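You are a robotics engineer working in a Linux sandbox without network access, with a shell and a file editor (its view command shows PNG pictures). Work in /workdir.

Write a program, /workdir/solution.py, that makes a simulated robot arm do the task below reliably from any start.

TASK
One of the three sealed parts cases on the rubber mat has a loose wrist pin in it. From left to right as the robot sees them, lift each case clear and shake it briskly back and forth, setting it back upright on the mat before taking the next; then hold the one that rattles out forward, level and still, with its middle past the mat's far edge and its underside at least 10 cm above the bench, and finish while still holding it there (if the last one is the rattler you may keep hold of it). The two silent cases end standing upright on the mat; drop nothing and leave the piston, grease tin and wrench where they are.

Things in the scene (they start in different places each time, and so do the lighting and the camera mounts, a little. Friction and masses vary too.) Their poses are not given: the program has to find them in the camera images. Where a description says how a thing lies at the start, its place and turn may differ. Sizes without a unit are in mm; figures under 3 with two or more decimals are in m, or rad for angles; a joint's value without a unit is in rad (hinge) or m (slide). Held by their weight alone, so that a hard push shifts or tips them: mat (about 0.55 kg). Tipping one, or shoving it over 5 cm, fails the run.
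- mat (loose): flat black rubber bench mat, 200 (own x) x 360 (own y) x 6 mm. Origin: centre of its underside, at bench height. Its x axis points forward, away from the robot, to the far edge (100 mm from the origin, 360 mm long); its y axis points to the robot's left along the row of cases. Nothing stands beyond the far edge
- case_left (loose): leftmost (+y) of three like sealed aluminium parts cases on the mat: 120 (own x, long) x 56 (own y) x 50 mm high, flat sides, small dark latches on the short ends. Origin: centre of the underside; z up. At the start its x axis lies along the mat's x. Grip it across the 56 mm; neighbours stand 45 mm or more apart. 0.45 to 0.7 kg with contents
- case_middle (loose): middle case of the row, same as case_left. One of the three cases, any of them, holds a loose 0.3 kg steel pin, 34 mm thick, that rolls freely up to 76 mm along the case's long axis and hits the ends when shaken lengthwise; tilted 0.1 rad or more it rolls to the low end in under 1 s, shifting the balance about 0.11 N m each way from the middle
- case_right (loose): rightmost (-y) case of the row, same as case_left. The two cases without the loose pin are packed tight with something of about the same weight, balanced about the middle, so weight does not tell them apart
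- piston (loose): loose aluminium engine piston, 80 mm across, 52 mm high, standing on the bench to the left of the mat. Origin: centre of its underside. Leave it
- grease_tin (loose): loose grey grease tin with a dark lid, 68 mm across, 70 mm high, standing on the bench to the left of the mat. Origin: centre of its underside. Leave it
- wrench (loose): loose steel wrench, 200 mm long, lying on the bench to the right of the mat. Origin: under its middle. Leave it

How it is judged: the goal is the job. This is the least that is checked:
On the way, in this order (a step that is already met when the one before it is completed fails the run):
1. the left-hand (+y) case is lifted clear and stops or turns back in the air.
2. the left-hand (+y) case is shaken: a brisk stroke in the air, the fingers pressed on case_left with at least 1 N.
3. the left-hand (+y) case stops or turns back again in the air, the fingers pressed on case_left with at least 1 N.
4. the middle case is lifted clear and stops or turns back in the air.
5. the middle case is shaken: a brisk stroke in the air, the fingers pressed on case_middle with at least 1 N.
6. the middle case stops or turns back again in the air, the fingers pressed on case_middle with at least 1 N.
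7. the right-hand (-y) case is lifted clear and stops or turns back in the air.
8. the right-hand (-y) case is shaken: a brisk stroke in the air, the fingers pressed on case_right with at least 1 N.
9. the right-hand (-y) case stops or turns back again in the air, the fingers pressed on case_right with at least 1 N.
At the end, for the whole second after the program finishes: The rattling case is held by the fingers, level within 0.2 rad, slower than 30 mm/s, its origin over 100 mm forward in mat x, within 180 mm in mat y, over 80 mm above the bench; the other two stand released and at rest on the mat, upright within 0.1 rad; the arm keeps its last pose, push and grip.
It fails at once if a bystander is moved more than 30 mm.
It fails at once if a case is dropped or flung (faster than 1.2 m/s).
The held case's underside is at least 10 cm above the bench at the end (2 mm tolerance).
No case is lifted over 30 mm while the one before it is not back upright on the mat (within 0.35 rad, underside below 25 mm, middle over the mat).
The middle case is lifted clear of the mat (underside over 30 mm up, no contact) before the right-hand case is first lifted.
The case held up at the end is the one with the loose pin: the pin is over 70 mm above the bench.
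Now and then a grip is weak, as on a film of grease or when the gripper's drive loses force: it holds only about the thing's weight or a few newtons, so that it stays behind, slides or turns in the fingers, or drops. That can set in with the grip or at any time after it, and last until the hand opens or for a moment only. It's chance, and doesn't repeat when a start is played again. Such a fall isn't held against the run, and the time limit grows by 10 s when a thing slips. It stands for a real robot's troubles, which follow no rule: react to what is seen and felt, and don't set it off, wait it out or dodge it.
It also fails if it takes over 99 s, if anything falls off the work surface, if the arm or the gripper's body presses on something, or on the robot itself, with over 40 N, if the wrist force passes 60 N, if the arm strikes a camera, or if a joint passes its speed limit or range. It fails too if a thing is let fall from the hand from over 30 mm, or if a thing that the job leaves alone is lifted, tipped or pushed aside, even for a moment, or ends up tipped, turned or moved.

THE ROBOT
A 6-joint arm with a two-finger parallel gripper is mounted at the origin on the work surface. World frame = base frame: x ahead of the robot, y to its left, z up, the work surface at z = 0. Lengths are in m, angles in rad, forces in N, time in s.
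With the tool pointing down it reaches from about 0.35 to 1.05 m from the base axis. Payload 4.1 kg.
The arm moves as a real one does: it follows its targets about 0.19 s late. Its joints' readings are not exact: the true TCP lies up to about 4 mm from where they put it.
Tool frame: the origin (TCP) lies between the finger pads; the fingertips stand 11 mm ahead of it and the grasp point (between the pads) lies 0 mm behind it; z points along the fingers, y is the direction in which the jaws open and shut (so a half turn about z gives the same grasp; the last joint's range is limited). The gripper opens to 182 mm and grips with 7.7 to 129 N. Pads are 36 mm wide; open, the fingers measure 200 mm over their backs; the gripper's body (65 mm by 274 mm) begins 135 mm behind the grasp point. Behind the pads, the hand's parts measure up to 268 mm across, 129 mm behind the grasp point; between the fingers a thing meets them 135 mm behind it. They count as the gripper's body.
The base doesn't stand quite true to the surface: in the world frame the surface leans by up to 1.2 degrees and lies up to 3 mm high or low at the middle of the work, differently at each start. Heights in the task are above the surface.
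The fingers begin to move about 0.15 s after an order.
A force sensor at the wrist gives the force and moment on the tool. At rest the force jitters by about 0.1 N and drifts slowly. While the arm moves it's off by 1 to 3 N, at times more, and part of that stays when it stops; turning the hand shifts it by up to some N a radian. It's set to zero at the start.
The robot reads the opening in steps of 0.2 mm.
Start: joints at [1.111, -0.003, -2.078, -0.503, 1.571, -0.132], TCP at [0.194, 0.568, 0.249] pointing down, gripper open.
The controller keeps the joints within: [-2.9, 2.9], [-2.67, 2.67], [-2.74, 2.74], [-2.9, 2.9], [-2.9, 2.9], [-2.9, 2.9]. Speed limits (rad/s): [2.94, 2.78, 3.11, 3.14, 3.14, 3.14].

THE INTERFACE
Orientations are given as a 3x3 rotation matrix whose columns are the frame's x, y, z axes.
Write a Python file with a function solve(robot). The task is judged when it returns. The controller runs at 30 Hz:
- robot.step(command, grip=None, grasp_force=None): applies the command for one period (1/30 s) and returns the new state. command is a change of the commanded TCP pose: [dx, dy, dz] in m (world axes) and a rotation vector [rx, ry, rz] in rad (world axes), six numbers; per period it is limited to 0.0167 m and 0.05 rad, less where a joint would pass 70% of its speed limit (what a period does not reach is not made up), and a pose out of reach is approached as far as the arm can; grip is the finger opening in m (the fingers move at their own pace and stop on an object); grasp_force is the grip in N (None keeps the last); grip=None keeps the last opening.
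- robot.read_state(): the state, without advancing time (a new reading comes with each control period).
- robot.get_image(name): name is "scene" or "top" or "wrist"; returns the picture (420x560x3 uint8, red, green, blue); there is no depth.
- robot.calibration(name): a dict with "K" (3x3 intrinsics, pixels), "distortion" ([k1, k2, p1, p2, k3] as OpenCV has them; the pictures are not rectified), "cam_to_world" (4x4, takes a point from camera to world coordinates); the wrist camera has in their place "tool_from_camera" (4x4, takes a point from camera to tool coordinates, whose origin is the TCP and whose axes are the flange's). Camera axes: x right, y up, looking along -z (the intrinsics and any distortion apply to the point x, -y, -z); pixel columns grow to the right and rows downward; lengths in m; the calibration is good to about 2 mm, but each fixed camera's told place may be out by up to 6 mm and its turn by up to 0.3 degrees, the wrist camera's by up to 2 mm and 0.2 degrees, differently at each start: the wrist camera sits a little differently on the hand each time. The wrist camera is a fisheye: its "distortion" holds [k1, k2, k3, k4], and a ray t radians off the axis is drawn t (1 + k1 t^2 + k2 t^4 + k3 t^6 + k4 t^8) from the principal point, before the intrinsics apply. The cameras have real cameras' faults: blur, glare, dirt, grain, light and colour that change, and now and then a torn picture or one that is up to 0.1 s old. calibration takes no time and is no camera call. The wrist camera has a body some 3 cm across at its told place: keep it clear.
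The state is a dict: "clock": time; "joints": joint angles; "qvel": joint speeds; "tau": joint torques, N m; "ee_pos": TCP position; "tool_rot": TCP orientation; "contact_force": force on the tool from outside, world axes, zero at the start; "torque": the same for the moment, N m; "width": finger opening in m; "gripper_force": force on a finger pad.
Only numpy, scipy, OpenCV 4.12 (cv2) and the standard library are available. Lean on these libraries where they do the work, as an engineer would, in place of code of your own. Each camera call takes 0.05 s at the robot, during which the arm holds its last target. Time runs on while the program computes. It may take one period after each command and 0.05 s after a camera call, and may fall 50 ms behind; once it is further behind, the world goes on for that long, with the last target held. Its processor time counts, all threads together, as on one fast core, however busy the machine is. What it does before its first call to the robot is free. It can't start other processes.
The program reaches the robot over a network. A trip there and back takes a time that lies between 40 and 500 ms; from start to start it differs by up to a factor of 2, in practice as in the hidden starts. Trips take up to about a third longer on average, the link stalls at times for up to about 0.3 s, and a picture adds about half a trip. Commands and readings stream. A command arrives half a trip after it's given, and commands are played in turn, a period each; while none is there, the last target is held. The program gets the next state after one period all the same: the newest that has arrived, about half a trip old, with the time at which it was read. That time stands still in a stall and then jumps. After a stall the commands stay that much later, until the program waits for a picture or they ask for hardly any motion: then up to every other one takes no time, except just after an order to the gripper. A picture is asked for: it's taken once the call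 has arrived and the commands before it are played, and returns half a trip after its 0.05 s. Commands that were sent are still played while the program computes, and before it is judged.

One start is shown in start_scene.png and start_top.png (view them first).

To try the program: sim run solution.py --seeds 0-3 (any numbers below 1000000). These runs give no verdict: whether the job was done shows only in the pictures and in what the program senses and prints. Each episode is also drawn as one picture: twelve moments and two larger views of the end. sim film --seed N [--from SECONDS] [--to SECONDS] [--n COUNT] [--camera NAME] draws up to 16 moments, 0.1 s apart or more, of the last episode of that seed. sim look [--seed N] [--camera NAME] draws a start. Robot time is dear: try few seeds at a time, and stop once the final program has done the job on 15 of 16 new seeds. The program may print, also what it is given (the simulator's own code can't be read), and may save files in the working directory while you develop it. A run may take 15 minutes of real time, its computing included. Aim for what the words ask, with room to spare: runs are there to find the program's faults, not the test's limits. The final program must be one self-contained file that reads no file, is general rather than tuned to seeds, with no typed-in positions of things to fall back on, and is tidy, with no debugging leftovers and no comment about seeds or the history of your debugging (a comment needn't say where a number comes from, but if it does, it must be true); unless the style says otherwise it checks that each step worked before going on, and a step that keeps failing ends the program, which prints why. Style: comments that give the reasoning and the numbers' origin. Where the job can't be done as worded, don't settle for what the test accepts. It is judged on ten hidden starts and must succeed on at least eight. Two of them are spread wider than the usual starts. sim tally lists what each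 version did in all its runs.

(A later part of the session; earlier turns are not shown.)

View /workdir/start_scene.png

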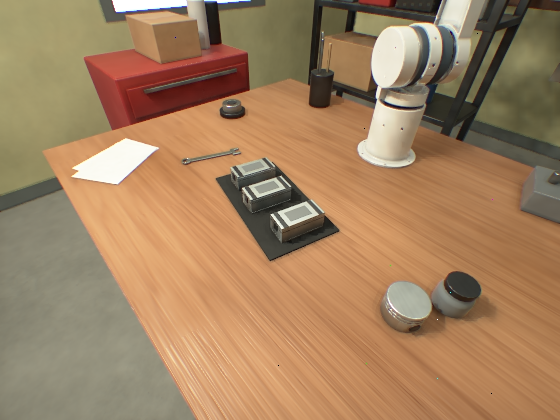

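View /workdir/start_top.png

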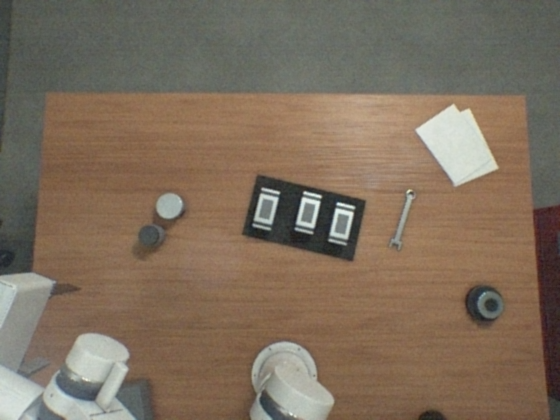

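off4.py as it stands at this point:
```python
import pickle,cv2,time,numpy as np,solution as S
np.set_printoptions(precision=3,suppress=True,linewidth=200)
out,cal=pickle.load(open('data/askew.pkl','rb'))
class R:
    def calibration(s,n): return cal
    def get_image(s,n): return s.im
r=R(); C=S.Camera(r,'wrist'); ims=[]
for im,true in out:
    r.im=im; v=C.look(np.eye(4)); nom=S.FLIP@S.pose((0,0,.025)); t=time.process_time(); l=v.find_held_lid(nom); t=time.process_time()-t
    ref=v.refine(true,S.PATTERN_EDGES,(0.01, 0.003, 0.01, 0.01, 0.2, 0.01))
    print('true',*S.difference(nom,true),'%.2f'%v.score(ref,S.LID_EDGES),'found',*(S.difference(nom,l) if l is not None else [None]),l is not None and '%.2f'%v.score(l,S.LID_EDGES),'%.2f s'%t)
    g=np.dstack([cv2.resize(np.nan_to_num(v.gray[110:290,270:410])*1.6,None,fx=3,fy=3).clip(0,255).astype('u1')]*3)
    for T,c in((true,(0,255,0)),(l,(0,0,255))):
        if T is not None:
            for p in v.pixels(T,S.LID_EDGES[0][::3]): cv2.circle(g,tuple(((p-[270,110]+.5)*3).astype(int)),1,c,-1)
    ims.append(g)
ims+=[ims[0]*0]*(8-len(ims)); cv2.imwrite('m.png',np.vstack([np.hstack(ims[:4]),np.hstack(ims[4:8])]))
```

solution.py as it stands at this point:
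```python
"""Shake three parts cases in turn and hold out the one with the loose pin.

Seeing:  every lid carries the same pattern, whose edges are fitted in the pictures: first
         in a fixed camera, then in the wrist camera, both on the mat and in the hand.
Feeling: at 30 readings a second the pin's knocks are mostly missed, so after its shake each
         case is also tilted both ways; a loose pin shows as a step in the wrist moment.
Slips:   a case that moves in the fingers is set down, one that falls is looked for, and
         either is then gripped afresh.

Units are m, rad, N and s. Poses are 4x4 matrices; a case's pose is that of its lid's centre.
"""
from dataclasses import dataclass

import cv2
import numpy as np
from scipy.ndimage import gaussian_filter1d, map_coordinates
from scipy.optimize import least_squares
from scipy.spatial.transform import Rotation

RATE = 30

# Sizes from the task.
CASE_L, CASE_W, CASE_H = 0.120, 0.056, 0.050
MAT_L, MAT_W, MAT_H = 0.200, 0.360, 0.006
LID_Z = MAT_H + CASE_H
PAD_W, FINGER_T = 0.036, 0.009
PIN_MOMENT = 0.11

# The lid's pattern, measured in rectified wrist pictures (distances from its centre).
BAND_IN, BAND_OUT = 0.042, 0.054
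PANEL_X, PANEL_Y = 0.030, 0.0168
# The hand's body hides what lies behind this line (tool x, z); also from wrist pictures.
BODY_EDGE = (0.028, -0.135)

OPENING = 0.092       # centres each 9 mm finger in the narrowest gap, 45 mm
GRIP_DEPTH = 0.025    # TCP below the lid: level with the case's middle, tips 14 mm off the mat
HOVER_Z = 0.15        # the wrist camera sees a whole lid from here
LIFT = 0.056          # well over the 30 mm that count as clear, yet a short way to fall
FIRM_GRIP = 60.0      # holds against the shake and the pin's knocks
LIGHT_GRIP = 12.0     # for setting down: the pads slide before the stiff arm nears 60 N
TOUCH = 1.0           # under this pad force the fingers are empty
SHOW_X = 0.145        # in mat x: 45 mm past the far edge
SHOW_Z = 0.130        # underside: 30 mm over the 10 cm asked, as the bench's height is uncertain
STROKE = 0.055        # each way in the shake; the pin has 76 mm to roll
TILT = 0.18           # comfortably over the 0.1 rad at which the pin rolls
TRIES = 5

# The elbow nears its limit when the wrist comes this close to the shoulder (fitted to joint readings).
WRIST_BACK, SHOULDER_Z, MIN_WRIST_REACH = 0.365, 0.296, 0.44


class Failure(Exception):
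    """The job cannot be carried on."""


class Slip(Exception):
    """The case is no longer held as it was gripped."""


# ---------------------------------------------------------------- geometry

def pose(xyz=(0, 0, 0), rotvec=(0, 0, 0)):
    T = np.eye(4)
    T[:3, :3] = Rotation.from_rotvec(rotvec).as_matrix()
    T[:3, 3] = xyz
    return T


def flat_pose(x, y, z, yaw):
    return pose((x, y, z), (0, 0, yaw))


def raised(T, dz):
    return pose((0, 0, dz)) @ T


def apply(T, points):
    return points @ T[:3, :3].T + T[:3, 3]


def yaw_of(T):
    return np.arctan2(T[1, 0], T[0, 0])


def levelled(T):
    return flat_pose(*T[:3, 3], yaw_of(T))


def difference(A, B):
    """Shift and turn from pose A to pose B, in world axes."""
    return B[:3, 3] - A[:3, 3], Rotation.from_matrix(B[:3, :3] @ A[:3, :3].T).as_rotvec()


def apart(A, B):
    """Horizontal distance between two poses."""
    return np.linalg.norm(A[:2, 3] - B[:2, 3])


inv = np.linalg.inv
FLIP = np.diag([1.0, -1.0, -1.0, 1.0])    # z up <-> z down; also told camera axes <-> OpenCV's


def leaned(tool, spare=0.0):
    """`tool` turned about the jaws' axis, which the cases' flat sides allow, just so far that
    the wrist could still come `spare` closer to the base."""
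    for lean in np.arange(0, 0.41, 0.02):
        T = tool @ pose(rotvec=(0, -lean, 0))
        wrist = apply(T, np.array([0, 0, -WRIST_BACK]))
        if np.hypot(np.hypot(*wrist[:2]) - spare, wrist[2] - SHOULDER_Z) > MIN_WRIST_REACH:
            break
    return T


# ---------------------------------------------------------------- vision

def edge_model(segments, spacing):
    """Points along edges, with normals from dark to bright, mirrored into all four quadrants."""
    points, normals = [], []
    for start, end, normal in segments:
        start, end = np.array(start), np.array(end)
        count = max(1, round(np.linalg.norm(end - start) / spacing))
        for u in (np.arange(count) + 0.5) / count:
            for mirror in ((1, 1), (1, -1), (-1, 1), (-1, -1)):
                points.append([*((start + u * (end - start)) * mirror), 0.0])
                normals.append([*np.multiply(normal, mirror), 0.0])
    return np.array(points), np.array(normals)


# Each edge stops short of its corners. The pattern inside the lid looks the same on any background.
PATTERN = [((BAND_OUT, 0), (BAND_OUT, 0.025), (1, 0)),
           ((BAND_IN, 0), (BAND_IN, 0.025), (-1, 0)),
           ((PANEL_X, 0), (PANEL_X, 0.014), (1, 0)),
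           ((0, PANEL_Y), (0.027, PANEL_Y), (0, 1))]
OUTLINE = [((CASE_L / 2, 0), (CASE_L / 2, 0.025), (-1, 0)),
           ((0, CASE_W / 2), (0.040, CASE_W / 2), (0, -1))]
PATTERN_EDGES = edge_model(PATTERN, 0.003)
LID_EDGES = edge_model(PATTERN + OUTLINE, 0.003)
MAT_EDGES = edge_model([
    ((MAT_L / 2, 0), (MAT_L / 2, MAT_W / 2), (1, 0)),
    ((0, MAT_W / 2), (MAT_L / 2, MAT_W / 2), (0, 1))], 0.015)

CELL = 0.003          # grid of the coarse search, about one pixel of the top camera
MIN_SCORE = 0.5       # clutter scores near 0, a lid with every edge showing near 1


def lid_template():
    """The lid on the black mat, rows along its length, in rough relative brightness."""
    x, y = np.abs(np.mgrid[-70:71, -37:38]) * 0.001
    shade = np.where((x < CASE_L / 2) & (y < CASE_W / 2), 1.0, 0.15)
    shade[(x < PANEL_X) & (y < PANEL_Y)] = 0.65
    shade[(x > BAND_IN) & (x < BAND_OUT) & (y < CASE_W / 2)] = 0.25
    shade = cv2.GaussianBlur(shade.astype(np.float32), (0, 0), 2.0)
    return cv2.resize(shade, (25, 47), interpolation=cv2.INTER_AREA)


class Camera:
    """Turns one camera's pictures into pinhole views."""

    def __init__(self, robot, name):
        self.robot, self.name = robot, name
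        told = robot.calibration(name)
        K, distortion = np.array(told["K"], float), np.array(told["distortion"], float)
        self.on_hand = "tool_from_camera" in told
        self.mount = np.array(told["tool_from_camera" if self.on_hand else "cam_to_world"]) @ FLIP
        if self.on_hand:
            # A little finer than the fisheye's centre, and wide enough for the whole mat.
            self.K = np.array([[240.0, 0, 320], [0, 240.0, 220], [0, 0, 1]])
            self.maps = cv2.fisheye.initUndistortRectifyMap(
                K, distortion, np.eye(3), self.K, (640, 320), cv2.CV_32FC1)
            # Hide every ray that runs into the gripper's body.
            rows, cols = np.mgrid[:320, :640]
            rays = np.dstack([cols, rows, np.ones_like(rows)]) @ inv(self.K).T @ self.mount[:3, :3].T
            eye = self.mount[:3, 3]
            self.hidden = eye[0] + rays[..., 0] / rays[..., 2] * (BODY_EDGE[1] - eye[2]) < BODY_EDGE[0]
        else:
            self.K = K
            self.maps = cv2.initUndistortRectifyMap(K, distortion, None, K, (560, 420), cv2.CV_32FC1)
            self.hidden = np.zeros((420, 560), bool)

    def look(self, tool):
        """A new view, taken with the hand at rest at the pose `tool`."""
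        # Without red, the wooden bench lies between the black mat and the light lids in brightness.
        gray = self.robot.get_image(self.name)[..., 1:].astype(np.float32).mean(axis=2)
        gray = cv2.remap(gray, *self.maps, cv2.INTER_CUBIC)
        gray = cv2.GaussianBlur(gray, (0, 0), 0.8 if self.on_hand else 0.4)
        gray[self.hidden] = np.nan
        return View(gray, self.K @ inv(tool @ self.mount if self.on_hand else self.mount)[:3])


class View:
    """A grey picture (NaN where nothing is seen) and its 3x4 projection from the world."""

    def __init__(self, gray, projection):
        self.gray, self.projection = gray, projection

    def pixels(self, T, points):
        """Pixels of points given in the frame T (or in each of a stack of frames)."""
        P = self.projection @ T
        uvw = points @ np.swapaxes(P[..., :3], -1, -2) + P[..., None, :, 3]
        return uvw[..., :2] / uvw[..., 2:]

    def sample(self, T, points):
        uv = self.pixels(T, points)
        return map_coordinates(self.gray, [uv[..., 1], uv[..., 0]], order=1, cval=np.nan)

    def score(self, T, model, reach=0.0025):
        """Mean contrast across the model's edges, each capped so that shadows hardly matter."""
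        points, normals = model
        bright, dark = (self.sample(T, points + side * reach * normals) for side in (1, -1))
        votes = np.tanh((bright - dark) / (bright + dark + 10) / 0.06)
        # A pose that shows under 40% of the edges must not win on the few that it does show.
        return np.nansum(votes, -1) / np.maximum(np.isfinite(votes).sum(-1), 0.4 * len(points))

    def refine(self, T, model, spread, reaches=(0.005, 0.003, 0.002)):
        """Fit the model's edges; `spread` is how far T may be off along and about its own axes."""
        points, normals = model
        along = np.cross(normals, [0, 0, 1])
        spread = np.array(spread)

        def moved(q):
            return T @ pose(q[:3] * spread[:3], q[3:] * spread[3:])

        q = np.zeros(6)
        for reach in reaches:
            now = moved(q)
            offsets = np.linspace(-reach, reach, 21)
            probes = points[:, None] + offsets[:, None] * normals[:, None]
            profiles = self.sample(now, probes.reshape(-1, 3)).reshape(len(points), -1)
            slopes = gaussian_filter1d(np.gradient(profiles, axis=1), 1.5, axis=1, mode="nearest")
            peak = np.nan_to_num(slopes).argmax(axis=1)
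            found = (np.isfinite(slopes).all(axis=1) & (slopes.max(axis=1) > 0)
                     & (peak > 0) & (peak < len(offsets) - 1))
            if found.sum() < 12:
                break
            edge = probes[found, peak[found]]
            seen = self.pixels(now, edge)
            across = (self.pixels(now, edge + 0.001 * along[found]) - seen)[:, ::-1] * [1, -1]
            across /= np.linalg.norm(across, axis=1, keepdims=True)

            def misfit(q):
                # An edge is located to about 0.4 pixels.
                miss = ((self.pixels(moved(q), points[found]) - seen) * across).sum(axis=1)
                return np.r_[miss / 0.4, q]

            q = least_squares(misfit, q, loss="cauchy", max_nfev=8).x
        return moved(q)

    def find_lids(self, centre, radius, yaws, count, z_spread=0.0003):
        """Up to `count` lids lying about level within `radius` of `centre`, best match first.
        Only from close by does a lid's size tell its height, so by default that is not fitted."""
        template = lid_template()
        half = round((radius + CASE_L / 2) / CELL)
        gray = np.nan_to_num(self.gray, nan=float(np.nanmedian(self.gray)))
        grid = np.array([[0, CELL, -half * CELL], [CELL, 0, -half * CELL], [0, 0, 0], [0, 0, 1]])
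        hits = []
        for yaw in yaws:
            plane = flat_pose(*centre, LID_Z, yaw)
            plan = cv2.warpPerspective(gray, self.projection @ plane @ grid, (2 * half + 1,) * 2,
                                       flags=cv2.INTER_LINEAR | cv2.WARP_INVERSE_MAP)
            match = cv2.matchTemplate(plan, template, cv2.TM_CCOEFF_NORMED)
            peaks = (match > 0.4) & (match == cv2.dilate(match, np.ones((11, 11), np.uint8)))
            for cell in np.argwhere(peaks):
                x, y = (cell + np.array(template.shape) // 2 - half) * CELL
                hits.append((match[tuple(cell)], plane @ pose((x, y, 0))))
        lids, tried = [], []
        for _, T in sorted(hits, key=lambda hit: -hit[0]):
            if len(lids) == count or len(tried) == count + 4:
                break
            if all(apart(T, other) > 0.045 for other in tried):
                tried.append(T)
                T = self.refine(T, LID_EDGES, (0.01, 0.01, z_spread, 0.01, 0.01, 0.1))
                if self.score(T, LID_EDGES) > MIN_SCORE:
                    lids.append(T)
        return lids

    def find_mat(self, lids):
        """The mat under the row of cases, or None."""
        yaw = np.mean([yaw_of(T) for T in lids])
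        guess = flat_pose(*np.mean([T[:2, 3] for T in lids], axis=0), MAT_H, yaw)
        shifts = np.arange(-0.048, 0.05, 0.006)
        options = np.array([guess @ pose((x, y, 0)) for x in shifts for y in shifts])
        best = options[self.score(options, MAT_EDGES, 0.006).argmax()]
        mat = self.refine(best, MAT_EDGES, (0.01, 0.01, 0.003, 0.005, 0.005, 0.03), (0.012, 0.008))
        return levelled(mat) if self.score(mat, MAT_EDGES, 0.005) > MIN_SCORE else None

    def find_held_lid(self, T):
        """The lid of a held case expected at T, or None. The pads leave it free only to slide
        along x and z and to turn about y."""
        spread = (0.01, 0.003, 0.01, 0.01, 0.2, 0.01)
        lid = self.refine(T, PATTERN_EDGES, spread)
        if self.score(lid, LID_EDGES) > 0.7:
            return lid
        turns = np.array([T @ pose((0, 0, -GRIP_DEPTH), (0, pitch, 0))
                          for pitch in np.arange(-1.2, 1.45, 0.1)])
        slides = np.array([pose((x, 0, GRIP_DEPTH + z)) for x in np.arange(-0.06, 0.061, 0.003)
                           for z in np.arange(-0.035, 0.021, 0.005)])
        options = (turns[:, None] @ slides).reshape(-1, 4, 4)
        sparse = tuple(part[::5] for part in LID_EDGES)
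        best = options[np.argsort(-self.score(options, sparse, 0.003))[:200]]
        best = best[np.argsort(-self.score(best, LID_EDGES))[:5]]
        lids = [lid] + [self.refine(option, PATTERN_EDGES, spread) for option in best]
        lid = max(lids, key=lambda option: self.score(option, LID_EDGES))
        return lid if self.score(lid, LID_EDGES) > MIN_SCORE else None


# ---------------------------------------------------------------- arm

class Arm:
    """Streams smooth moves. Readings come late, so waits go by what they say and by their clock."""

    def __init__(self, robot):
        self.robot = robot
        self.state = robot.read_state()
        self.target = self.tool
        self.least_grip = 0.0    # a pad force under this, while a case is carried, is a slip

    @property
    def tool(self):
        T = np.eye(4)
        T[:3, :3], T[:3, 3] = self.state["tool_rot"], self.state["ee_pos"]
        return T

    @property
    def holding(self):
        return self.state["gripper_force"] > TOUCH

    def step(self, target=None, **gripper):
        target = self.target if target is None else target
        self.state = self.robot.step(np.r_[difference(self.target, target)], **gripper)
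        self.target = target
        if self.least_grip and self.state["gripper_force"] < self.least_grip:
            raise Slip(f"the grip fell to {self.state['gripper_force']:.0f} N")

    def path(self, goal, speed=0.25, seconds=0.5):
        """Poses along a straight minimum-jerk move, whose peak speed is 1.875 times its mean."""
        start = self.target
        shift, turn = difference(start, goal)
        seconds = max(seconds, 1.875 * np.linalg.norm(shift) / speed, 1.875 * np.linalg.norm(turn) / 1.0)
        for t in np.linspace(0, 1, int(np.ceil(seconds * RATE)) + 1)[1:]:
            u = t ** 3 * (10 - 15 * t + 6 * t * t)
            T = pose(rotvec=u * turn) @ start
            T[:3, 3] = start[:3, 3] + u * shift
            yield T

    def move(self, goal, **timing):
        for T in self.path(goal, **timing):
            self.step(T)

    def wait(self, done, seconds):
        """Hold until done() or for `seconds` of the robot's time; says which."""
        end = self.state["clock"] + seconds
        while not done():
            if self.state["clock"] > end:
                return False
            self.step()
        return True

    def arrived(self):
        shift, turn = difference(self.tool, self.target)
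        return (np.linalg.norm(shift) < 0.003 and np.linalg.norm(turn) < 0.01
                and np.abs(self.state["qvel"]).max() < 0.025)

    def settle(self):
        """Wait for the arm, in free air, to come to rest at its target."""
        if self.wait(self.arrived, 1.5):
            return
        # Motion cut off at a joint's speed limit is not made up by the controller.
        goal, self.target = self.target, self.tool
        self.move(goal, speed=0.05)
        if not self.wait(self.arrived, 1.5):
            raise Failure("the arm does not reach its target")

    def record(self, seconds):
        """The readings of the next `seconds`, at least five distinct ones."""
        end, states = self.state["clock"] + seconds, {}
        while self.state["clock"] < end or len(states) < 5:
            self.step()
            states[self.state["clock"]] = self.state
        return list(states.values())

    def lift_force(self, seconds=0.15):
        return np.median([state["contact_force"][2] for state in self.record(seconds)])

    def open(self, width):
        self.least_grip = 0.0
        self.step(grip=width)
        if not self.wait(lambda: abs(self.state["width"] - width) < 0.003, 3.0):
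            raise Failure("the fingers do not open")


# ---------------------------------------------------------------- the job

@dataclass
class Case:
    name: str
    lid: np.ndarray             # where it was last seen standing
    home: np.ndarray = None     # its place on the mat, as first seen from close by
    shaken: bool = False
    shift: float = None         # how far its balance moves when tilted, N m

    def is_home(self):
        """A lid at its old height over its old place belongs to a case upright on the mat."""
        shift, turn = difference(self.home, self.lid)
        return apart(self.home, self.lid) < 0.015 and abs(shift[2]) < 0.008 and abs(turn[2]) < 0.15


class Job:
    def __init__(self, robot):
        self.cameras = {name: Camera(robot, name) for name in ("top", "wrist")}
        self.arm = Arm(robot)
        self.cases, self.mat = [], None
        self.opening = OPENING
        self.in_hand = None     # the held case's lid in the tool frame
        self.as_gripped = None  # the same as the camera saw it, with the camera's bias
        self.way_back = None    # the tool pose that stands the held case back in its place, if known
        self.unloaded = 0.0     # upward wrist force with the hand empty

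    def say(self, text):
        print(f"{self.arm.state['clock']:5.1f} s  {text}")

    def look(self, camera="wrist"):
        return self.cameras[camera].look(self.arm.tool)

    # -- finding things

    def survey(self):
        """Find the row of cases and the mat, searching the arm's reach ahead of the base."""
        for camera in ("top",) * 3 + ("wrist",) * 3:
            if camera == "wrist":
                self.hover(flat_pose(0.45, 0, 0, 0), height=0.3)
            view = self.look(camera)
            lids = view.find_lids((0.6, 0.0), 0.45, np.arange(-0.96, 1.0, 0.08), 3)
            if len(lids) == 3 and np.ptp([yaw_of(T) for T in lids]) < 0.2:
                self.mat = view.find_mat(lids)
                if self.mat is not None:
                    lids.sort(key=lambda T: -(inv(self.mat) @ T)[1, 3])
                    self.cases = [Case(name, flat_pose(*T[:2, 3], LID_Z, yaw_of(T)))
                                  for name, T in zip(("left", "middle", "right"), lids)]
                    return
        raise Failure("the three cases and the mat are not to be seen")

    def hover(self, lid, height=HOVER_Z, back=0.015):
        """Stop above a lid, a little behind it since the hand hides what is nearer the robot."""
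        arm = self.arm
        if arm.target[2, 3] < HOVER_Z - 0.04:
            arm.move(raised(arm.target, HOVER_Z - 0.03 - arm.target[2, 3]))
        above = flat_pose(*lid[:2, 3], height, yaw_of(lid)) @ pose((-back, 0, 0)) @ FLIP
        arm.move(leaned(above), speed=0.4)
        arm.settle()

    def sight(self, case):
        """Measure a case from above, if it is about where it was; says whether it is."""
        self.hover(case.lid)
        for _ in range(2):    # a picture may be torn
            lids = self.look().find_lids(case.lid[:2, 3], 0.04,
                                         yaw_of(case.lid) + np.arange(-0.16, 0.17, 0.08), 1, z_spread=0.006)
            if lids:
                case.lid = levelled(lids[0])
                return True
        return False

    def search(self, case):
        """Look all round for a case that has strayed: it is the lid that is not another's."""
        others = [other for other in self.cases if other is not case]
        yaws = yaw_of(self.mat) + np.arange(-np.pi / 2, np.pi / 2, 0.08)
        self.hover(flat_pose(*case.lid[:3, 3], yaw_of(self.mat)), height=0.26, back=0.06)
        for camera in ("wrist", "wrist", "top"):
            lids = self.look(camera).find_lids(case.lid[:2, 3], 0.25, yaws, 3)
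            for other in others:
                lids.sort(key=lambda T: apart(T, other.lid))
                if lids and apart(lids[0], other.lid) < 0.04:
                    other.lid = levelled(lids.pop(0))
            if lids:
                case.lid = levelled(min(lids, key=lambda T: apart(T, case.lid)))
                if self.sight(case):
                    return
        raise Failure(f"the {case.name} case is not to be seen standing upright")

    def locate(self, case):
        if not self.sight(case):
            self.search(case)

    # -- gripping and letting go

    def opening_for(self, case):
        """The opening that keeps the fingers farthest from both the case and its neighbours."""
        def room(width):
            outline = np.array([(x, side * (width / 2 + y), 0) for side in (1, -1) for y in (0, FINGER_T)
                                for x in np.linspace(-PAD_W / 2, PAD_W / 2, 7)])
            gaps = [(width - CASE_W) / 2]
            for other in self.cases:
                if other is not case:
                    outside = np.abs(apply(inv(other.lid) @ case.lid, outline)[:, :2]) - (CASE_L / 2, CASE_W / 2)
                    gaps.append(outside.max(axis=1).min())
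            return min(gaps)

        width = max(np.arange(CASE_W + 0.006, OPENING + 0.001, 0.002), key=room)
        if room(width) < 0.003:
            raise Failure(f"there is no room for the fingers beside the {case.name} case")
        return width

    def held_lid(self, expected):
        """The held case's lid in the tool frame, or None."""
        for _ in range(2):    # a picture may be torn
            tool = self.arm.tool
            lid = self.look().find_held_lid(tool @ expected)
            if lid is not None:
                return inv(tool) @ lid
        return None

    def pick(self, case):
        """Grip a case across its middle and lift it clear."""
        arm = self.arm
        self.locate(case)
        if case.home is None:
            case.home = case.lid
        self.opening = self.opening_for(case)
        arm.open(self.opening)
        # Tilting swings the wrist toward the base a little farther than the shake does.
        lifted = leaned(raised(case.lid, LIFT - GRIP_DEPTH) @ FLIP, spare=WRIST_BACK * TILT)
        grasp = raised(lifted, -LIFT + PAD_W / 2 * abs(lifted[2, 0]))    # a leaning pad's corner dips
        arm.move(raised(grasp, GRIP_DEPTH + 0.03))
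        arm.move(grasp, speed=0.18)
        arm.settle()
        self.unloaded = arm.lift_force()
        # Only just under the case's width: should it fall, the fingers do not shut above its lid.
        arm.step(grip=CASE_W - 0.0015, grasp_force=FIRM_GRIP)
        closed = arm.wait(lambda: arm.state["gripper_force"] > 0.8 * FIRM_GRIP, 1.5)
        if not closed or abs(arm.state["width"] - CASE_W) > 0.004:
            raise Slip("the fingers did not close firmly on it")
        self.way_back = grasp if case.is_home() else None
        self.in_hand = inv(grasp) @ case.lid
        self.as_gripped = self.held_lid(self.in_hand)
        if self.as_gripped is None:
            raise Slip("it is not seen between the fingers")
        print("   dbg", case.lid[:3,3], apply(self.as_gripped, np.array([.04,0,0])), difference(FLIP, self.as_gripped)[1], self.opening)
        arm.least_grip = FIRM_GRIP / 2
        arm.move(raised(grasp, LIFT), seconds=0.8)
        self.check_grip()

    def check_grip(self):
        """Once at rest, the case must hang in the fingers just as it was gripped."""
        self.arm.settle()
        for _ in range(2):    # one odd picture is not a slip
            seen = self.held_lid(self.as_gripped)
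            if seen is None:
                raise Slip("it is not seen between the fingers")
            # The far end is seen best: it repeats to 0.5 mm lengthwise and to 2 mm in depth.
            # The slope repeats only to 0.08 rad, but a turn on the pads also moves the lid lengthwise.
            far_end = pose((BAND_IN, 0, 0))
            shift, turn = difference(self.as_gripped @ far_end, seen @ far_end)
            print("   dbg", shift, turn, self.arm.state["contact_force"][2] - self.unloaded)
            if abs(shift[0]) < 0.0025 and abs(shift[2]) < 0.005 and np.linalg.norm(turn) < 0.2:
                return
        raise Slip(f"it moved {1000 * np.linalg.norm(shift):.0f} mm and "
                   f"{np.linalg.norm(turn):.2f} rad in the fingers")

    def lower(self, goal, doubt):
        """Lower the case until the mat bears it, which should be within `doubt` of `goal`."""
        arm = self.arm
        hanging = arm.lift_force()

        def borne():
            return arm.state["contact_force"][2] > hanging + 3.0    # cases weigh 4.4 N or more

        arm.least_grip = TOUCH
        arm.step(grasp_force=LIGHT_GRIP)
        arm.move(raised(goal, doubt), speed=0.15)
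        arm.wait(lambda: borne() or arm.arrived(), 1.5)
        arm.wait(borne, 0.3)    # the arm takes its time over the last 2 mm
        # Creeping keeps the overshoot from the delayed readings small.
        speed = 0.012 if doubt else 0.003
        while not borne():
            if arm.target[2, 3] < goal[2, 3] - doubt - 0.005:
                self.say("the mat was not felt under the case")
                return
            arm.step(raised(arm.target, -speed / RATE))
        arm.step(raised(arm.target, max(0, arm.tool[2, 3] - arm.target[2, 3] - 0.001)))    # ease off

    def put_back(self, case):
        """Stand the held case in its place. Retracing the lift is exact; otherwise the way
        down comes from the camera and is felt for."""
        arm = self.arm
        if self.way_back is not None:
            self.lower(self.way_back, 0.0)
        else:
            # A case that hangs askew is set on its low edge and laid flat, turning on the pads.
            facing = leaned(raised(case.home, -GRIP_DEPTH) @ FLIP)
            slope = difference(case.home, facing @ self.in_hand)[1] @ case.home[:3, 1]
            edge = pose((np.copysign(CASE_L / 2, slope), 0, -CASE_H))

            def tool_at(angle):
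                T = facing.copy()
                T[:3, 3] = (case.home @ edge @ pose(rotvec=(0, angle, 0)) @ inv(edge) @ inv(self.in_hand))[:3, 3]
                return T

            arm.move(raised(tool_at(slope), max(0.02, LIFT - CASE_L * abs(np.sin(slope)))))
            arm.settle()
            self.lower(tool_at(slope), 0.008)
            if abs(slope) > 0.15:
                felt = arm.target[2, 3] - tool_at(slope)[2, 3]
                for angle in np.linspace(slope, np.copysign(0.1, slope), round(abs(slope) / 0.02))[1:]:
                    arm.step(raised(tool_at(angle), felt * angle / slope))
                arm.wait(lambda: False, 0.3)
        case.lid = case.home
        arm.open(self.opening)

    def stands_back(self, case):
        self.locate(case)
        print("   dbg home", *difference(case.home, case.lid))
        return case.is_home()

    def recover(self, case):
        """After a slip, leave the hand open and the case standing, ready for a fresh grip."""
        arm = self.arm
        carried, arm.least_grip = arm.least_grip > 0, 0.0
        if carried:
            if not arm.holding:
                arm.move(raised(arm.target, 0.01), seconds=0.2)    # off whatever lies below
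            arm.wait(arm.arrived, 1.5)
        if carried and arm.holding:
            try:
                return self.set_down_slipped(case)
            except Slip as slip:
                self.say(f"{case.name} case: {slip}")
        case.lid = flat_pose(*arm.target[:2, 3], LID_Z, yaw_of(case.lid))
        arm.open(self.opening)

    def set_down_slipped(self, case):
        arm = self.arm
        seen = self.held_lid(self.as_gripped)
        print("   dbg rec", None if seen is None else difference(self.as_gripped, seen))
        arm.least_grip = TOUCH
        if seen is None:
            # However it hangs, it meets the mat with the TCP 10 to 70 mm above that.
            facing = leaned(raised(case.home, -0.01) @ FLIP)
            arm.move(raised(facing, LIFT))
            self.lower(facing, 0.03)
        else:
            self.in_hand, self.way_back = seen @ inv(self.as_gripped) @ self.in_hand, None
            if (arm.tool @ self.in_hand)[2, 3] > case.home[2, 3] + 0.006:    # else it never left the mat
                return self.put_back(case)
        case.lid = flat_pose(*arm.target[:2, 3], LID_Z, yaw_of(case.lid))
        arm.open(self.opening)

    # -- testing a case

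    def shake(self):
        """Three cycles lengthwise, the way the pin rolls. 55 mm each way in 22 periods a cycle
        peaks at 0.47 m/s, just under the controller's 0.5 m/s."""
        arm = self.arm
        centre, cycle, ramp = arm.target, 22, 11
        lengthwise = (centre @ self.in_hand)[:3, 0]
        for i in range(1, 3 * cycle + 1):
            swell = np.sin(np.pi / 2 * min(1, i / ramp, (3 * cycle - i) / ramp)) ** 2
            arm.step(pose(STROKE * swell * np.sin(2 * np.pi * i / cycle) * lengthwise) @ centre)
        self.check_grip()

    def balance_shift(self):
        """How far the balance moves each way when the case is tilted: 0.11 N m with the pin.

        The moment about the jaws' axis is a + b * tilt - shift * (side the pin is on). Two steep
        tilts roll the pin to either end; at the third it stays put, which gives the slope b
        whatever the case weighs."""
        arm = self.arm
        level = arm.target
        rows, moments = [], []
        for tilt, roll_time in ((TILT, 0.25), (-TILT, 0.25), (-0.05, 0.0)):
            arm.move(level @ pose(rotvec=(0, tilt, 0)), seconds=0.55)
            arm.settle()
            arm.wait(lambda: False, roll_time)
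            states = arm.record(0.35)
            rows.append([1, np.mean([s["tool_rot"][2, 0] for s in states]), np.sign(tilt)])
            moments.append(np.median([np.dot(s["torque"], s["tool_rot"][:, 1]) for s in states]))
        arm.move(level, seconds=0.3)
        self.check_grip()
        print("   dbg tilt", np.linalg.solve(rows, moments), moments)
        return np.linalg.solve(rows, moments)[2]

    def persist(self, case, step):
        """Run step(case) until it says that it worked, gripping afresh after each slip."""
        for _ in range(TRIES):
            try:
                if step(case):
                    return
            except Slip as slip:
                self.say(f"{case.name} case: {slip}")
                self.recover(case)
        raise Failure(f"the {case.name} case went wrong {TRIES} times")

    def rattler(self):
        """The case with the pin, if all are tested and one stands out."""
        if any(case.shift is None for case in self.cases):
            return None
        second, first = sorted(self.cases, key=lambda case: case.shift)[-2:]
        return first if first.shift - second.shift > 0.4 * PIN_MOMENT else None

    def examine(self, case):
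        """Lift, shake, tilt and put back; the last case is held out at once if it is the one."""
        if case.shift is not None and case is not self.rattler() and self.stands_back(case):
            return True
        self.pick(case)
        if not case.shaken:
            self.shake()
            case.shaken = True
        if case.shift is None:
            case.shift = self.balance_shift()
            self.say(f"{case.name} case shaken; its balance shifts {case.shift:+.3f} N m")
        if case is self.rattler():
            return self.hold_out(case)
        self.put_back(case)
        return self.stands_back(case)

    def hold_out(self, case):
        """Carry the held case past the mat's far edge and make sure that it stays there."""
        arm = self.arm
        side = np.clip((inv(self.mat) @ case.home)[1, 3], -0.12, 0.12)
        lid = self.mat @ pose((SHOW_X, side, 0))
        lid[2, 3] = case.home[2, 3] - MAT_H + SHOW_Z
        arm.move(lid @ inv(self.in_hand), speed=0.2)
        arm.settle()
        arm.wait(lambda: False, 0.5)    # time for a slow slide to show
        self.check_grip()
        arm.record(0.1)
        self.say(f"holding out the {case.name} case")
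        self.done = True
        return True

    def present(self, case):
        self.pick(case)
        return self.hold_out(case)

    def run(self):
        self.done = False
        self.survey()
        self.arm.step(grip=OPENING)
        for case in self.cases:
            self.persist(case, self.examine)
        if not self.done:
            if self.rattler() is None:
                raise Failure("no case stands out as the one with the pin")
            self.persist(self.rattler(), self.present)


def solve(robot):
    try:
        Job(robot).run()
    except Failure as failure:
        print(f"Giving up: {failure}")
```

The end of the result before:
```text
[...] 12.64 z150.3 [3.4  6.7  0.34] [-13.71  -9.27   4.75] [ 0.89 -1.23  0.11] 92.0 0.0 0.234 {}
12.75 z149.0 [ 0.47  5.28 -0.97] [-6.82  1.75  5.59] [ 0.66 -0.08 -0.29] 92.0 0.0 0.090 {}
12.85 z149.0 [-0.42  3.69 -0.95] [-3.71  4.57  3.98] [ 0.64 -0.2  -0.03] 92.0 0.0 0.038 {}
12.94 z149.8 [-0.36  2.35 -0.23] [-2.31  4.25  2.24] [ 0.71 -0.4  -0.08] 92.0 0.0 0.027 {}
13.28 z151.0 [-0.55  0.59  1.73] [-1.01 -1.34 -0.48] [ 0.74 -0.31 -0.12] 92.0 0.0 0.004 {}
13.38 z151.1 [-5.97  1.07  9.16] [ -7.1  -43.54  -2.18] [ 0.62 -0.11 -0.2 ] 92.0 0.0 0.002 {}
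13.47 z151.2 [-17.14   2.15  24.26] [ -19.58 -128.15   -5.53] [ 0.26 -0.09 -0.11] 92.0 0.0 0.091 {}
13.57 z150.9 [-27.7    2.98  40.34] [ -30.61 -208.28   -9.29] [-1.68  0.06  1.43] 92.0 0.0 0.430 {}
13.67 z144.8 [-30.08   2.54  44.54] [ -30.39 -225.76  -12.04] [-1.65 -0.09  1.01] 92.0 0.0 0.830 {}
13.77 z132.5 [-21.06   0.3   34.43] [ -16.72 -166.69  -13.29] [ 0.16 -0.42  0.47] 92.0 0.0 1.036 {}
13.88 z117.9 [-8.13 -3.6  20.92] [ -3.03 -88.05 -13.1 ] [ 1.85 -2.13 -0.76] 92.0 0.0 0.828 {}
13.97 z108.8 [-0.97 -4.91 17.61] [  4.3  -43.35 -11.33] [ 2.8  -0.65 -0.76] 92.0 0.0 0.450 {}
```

```bash
cd /workdir; python3 - <<'E'
s=open('solution.py').read()
def rep(a,b):
    global s
    assert s.count(a)==1,(s.count(a),a); s=s.replace(a,b)
def between(a,b,new):
    global s
    i=s.index(a); j=s.index(b,i); s=s[:i]+new+s[j:]
rep("CASE_W - 0.0015, grasp","CASE_W - 0.002, grasp")
rep("           ((0, CASE_W / 2), (0.040, CASE_W / 2), (0, -1))]","           ((0, CASE_W / 2), (0.040, CASE_W / 2), (0, -1)),\n           ((0.055, CASE_W / 2), (0.059, CASE_W / 2), (0, -1))]")
rep('''        # A pose that shows under 40% of the edges must not win on the few that it does show.
        return np.nansum(votes, -1) / np.maximum(np.isfinite(votes).sum(-1), 0.4 * len(points))''',
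'''        # A pose that shows under 30% of the edges must not win on the few that it does show.
        return np.nansum(votes, -1) / np.maximum(np.isfinite(votes).sum(-1), 0.3 * len(points))''')
between("    def find_held_lid","# ---------------------------------------------------------------- arm",'''    def find_held_lid(self, T):
        """The lid of a held case if it is near T, else None. The pads leave it free only to
        slide along x and z and to turn about y."""
        lid = self.refine(T, PATTERN_EDGES, (0.01, 0.003, 0.01, 0.01, 0.2, 0.01))
        return lid if self.score(lid, LID_EDGES) > MIN_SCORE else None

    def find_slipped_lid(self, T):
        """The lid of a case that was gripped at T and has since sunk, slid or turned, or None."""
        middle = pose((0, 0, -GRIP_DEPTH))
        slides = np.array([T @ middle @ pose((x, 0, z)) for x in np.arange(-0.045, 0.046, 0.0025)
                           for z in np.arange(-0.035, 0.001, 0.005)])
        turns = np.array([pose(rotvec=(0, pitch, 0)) @ inv(middle) for pitch in np.arange(-1.0, 1.35, 0.1)])
        options = (slides[:, None] @ turns).reshape(-1, 4, 4)
        sparse = tuple(part[::5] for part in LID_EDGES)
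        best = options[np.argsort(-self.score(options, sparse, 0.003))[:300]]
        best = best[np.argsort(-self.score(best, LID_EDGES))[:5]]
        lids = [self.refine(option, LID_EDGES, (0.002, 0.001, 0.001, 0.003, 0.02, 0.003), (0.003, 0.002))
                for option in best]
        lid = max(lids, key=lambda option: self.score(option, LID_EDGES))
        return lid if self.score(lid, LID_EDGES) > MIN_SCORE else None


''')
open('solution.py','w').write(s)
E
sed -i 's/v.find_held_lid(nom)/v.find_slipped_lid(nom@S.pose((.002,-.001,0)))/; s/%v.score(ref,/%v.score(true@S.pose((.002,-.001,0)),/' off4.py; python3 off4.py
```

View /workdir/m.png

```text
true [ 0.003 -0.     0.015] [-0.  -0.3  0. ] 0.79 found [0.002 0.001 0.024] [-0.    -0.214 -0.001] 0.82 0.08 s
true [-0.025  0.     0.012] [-0.   0.3  0. ] 0.52 found [-0.032  0.     0.028] [ 0.     0.048 -0.011] 0.62 0.08 s
true [0.02  0.    0.014] [-0.  -0.6 -0. ] 0.81 found [0.022 0.001 0.014] [-0.002 -0.683  0.005] 0.82 0.08 s
true [-0.011  0.     0.008] [-0.   0.6  0. ] 0.24 found [-0.04  -0.001 -0.014] [ 0.    -0.009 -0.   ] 0.58 0.07 s
true [-0.011  0.     0.015] [0.   0.85 0.  ] 0.17 found [0.021 0.002 0.018] [ 0.011 -0.878 -0.021] 0.67 0.08 s
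```

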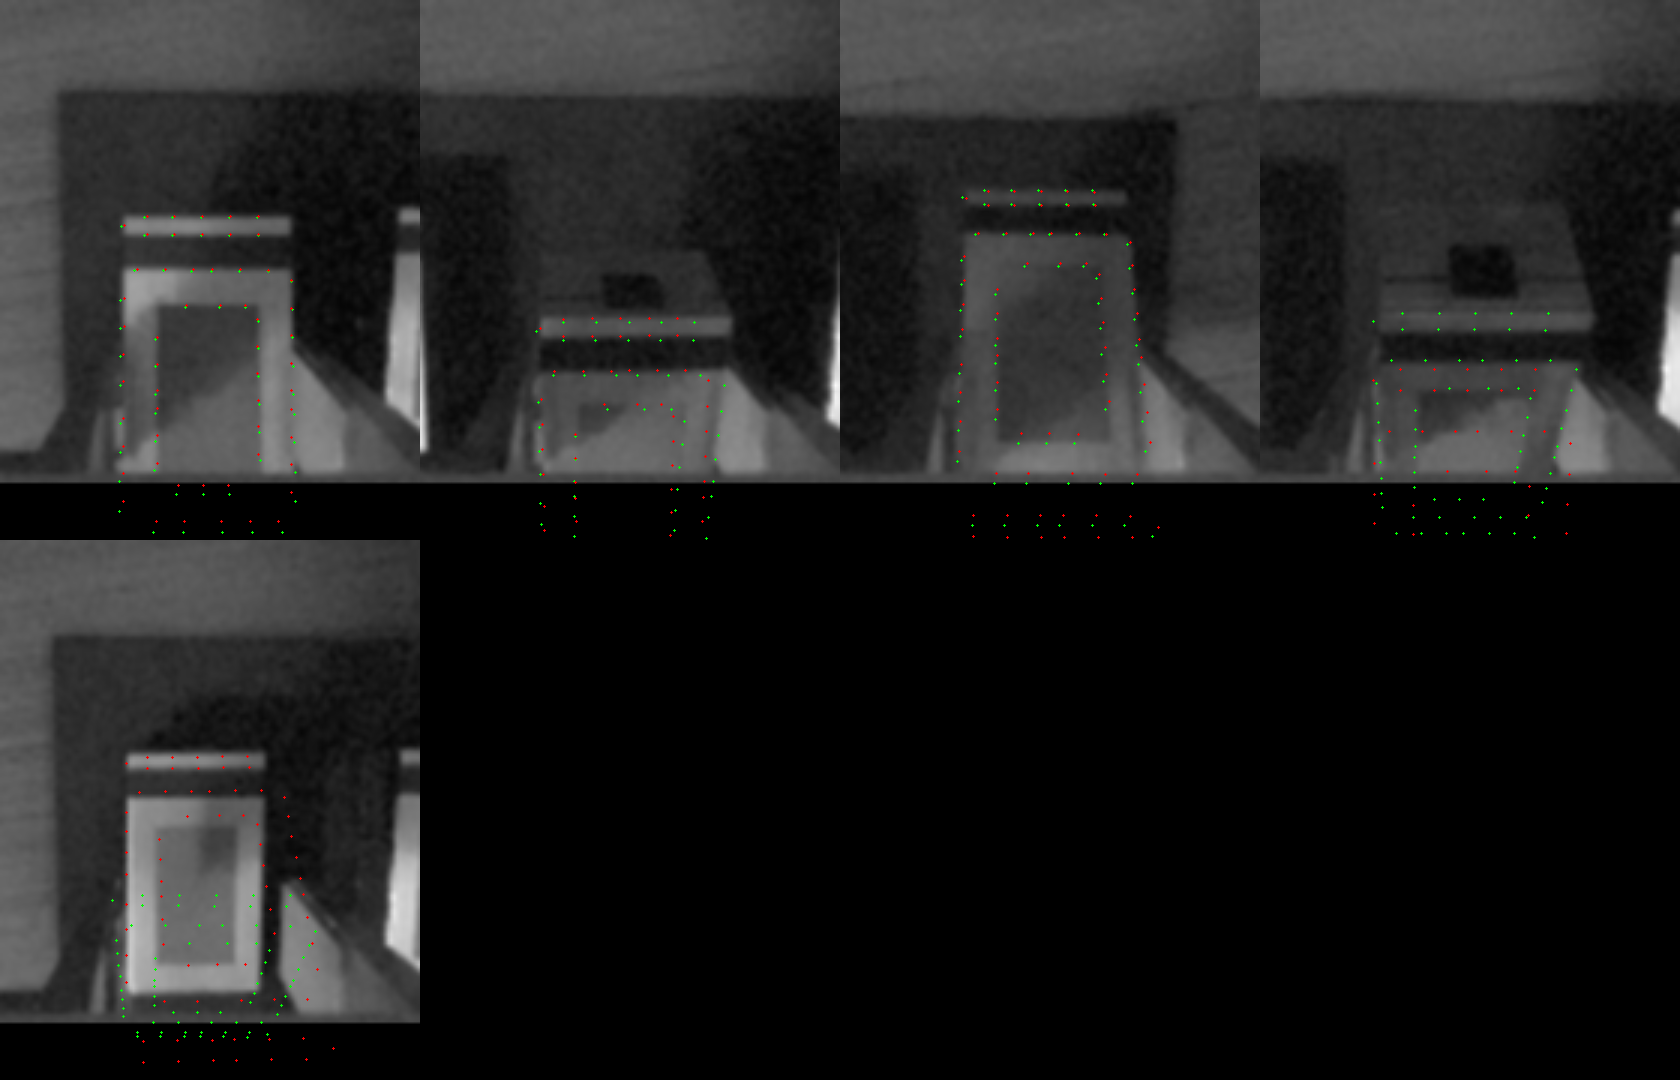

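```bash
cd /workdir; python3 - <<'E'
s=open('solution.py').read()
def rep(a,b):
    global s
    assert s.count(a)==1,(s.count(a),a); s=s.replace(a,b)
def between(a,b,new):
    global s
    i=s.index(a); j=s.index(b,i); s=s[:i]+new+s[j:]
between("    def find_slipped_lid","# ---------------------------------------------------------------- arm",'''    def far_end_hangs_low(self, T):
        """Whether a case gripped at T has turned far end down. Only then does its lid face the
        camera; turned the other way, too little of it shows to be matched."""
        middle = pose((0, 0, -GRIP_DEPTH))
        slides = np.array([T @ middle @ pose((x, 0, z)) for x in np.arange(-0.03, 0.031, 0.0025)
                           for z in np.arange(-0.035, 0.001, 0.005)])
        pitches = np.arange(0.0, 1.45, 0.1)
        turns = np.array([pose(rotvec=(0, pitch, 0)) @ inv(middle) for pitch in pitches])
        sparse = tuple(part[::3] for part in LID_EDGES)
        scores = self.score(turns[:, None].swapaxes(0, 1).__rmatmul__(slides[:, None]), sparse).max(axis=0)
        return scores.max() > 0.65 and pitches[scores.argmax()] > 0.15


''')
rep("turns[:, None].swapaxes(0, 1).__rmatmul__(slides[:, None])","slides[:, None] @ turns")
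between("    def lower(","    def stands_back",'''    def feel_down(self, speed, floor):
        """Creep down until the mat bears the case or the TCP reaches the height `floor`."""
        arm = self.arm
        while not self.borne() and arm.target[2, 3] > floor:
            arm.step(raised(arm.target, -speed / RATE))

    def loosen(self):
        """Get ready to touch down: note the hanging weight and lighten the grip."""
        self.hanging = self.arm.lift_force()
        self.arm.least_grip = TOUCH
        self.arm.step(grasp_force=LIGHT_GRIP)

    def borne(self):
        return self.arm.state["contact_force"][2] > self.hanging + 3.0    # cases weigh 4.4 N or more

    def put_back(self, case):
        """Stand the held case in its place. Retracing the lift is exact; for a case fetched from
        elsewhere the height comes from two camera measurements, and is felt for from 8 mm up."""
        arm = self.arm
        goal, doubt = self.way_back, 0.0
        if goal is None:
            goal, doubt = case.home @ inv(self.in_hand), 0.008
            arm.move(raised(goal, LIFT))
            self.check_grip()
        self.loosen()
        arm.move(raised(goal, doubt), speed=0.15)
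        arm.wait(lambda: self.borne() or arm.arrived(), 1.5)
        arm.wait(self.borne, 0.3)    # the arm takes its time over the last 2 mm
        # Creeping keeps the overshoot from the delayed readings small.
        self.feel_down(0.008 if doubt else 0.003, goal[2, 3] - 0.006)
        arm.step(raised(arm.target, max(0, arm.tool[2, 3] - arm.target[2, 3] - 0.001)))    # ease off
        case.lid = case.home
        arm.open(self.opening)

    def lay_down(self, case):
        """Set down by touch a case that has sunk or turned in the fingers: onto its low edge, then
        flat along an arc about that edge. The light grip lets it turn and slide on the pads."""
        arm = self.arm
        side = 1 if self.look().far_end_hangs_low(arm.tool @ self.as_gripped) else -1
        print("   dbg side", side)
        flat = leaned(raised(case.home, -GRIP_DEPTH) @ FLIP, spare=0.03)
        arm.least_grip = TOUCH
        arm.move(raised(flat, LIFT), seconds=0.3)
        arm.wait(arm.arrived, 1.5)
        self.loosen()
        self.feel_down(0.025, flat[2, 3])
        touched, flat_height = arm.target, CASE_H - GRIP_DEPTH
        height = touched[2, 3] - flat[2, 3] + flat_height
        radius = max(np.hypot(CASE_L / 2, flat_height), height)
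        start, end = np.arcsin(np.array([height, flat_height]) / radius)
        print("   dbg h", height)
        for angle in np.arange(start, end, -0.02):
            away = -side * radius * (np.cos(angle) - np.cos(start)) * case.home[:3, 0]
            arm.step(pose(away + [0, 0, radius * np.sin(angle) - height]) @ touched)
        arm.wait(arm.arrived, 0.4)

''')
between("        if carried and arm.holding:","    # -- testing a case",'''        if carried and arm.holding:
            try:
                self.lay_down(case)
            except Slip as slip:
                self.say(f"{case.name} case: {slip}")
        case.lid = flat_pose(*arm.target[:2, 3], LID_Z, yaw_of(case.lid))
        arm.open(self.opening)

''')
rep("        self.unloaded = 0.0     # upward wrist force with the hand empty\n","        self.hanging = 0.0      # upward wrist force with the case in the air\n")
rep("        self.unloaded = arm.lift_force()\n","")
rep(', self.arm.state["contact_force"][2] - self.unloaded)',')')
open('solution.py','w').write(s)
E
cat > off4.py <<'E'
import pickle,time,numpy as np,solution as S
out,cal=pickle.load(open('data/askew.pkl','rb'))
class R:
    def calibration(s,n): return cal
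    def get_image(s,n): return s.im
r=R(); C=S.Camera(r,'wrist')
for im,true in out:
    r.im=im; v=C.look(np.eye(4)); nom=S.FLIP@S.pose((0.002,-.001,.025)); t=time.process_time(); print(S.difference(nom,true)[1][1],v.far_end_hangs_low(nom),time.process_time()-t)
E
python3 off4.py
cat > askew.py <<'E'

def _run(self):
    self.survey(); arm=self.arm; arm.step(grip=OPENING)
    # (case, tool pitch at the grasp, tool pitch afterwards, grasp height)
    for k,a1,a2,dz in ((0,0,0,.018),(1,-.6,0,.003),(2,.6,-.3,.003),(1,-.7,.4,.003)):
        case=self.cases[k]; self.locate(case)
        if case.home is None: case.home=case.lid
        g0=raised(case.lid,-GRIP_DEPTH)@FLIP
        g=raised(g0,dz)@pose(rotvec=(0,a1,0))
        arm.move(raised(g,.06)); arm.move(g,speed=.15); arm.settle()
        arm.step(grip=CASE_W-.002,grasp_force=60); arm.wait(lambda:arm.state['gripper_force']>48,1.5); arm.record(.3); print('gf',arm.state['gripper_force'])
        arm.move(raised(g,.07)); arm.move(raised(g0,.075)); arm.settle()
        self.in_hand=self.as_gripped=inv(g0)@case.lid; arm.least_grip=30
        t=arm.state['clock']; n=len(arm.robot.log)
        self.recover(case); print('TEST',k,a1,'took',arm.state['clock']-t,'peak',max(np.linalg.norm(l[2]['contact_force']) for l in arm.robot.log[n:])); self.say(str(self.stands_back(case)))
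Job.run=_run
E
sed -i 's/((0,0,0,.018),(1,-.6,0,.003),(2,.6,-.3,.003),(1,-.7,.4,.003))/((0,0,0,.018),(1,-.6,0,.003),(2,.7,0,.003),(0,-.8,0,.003))/' askew.py
cat solution.py askew.py wrap.py > dev.py; sim run dev.py --seeds 5
```

```text
-0.3 True 0.026267370000000012
0.3 False 0.02606692899999996
-0.6000000000000001 True 0.025637789999999994
0.6 False 0.02507671999999994
0.8499999999999998 True 0.027093899999999893
seed 5: ran (52.61 s, 0.09 s of it while the program computed)
  peaks (forces smoothed over 0.04 s; joint_speed as a share of its limit): {'wrist_N': 25.97, 'joint_speed': 0.68}
  printed:
    gf 59.913610741496086
       dbg side -1
       dbg h 0.03516666666666653
    TEST 0 0 took 4.1833 peak 26.22003694906247
       dbg home [0.0018 0.0002 0.0014] [0.     0.     0.0078]
     13.4 s  True
    gf 59.99884078513787
       dbg side -1
       dbg h 0.053499999999999846
    TEST 1 -0.6 took 4.149999999999999 peak 25.971202001894326
       dbg home [ 0.0263 -0.0055  0.0014] [0.     0.     0.0065]
     26.0 s  False
    gf 28.48491998433019
    TEST 2 0.7 took 1.1082999999999998 peak 1.2004874332558884
       dbg home [ 0.0004 -0.0011 -0.0005] [0.     0.     0.0049]
     37.4 s  True
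    gf 59.6298007301084
       dbg side -1
       dbg h 0.05433333333333317
    TEST 0 -0.8 took 4.125 peak 24.25482725912911
       dbg home [ 0.036  -0.0038 -0.0002] [0.     0.     0.0095]
     51.0 s  False
    data/r_14020144.pkl
seed 5 drawn, picture: /workdir/pics/film_14_5.png
1 run
```

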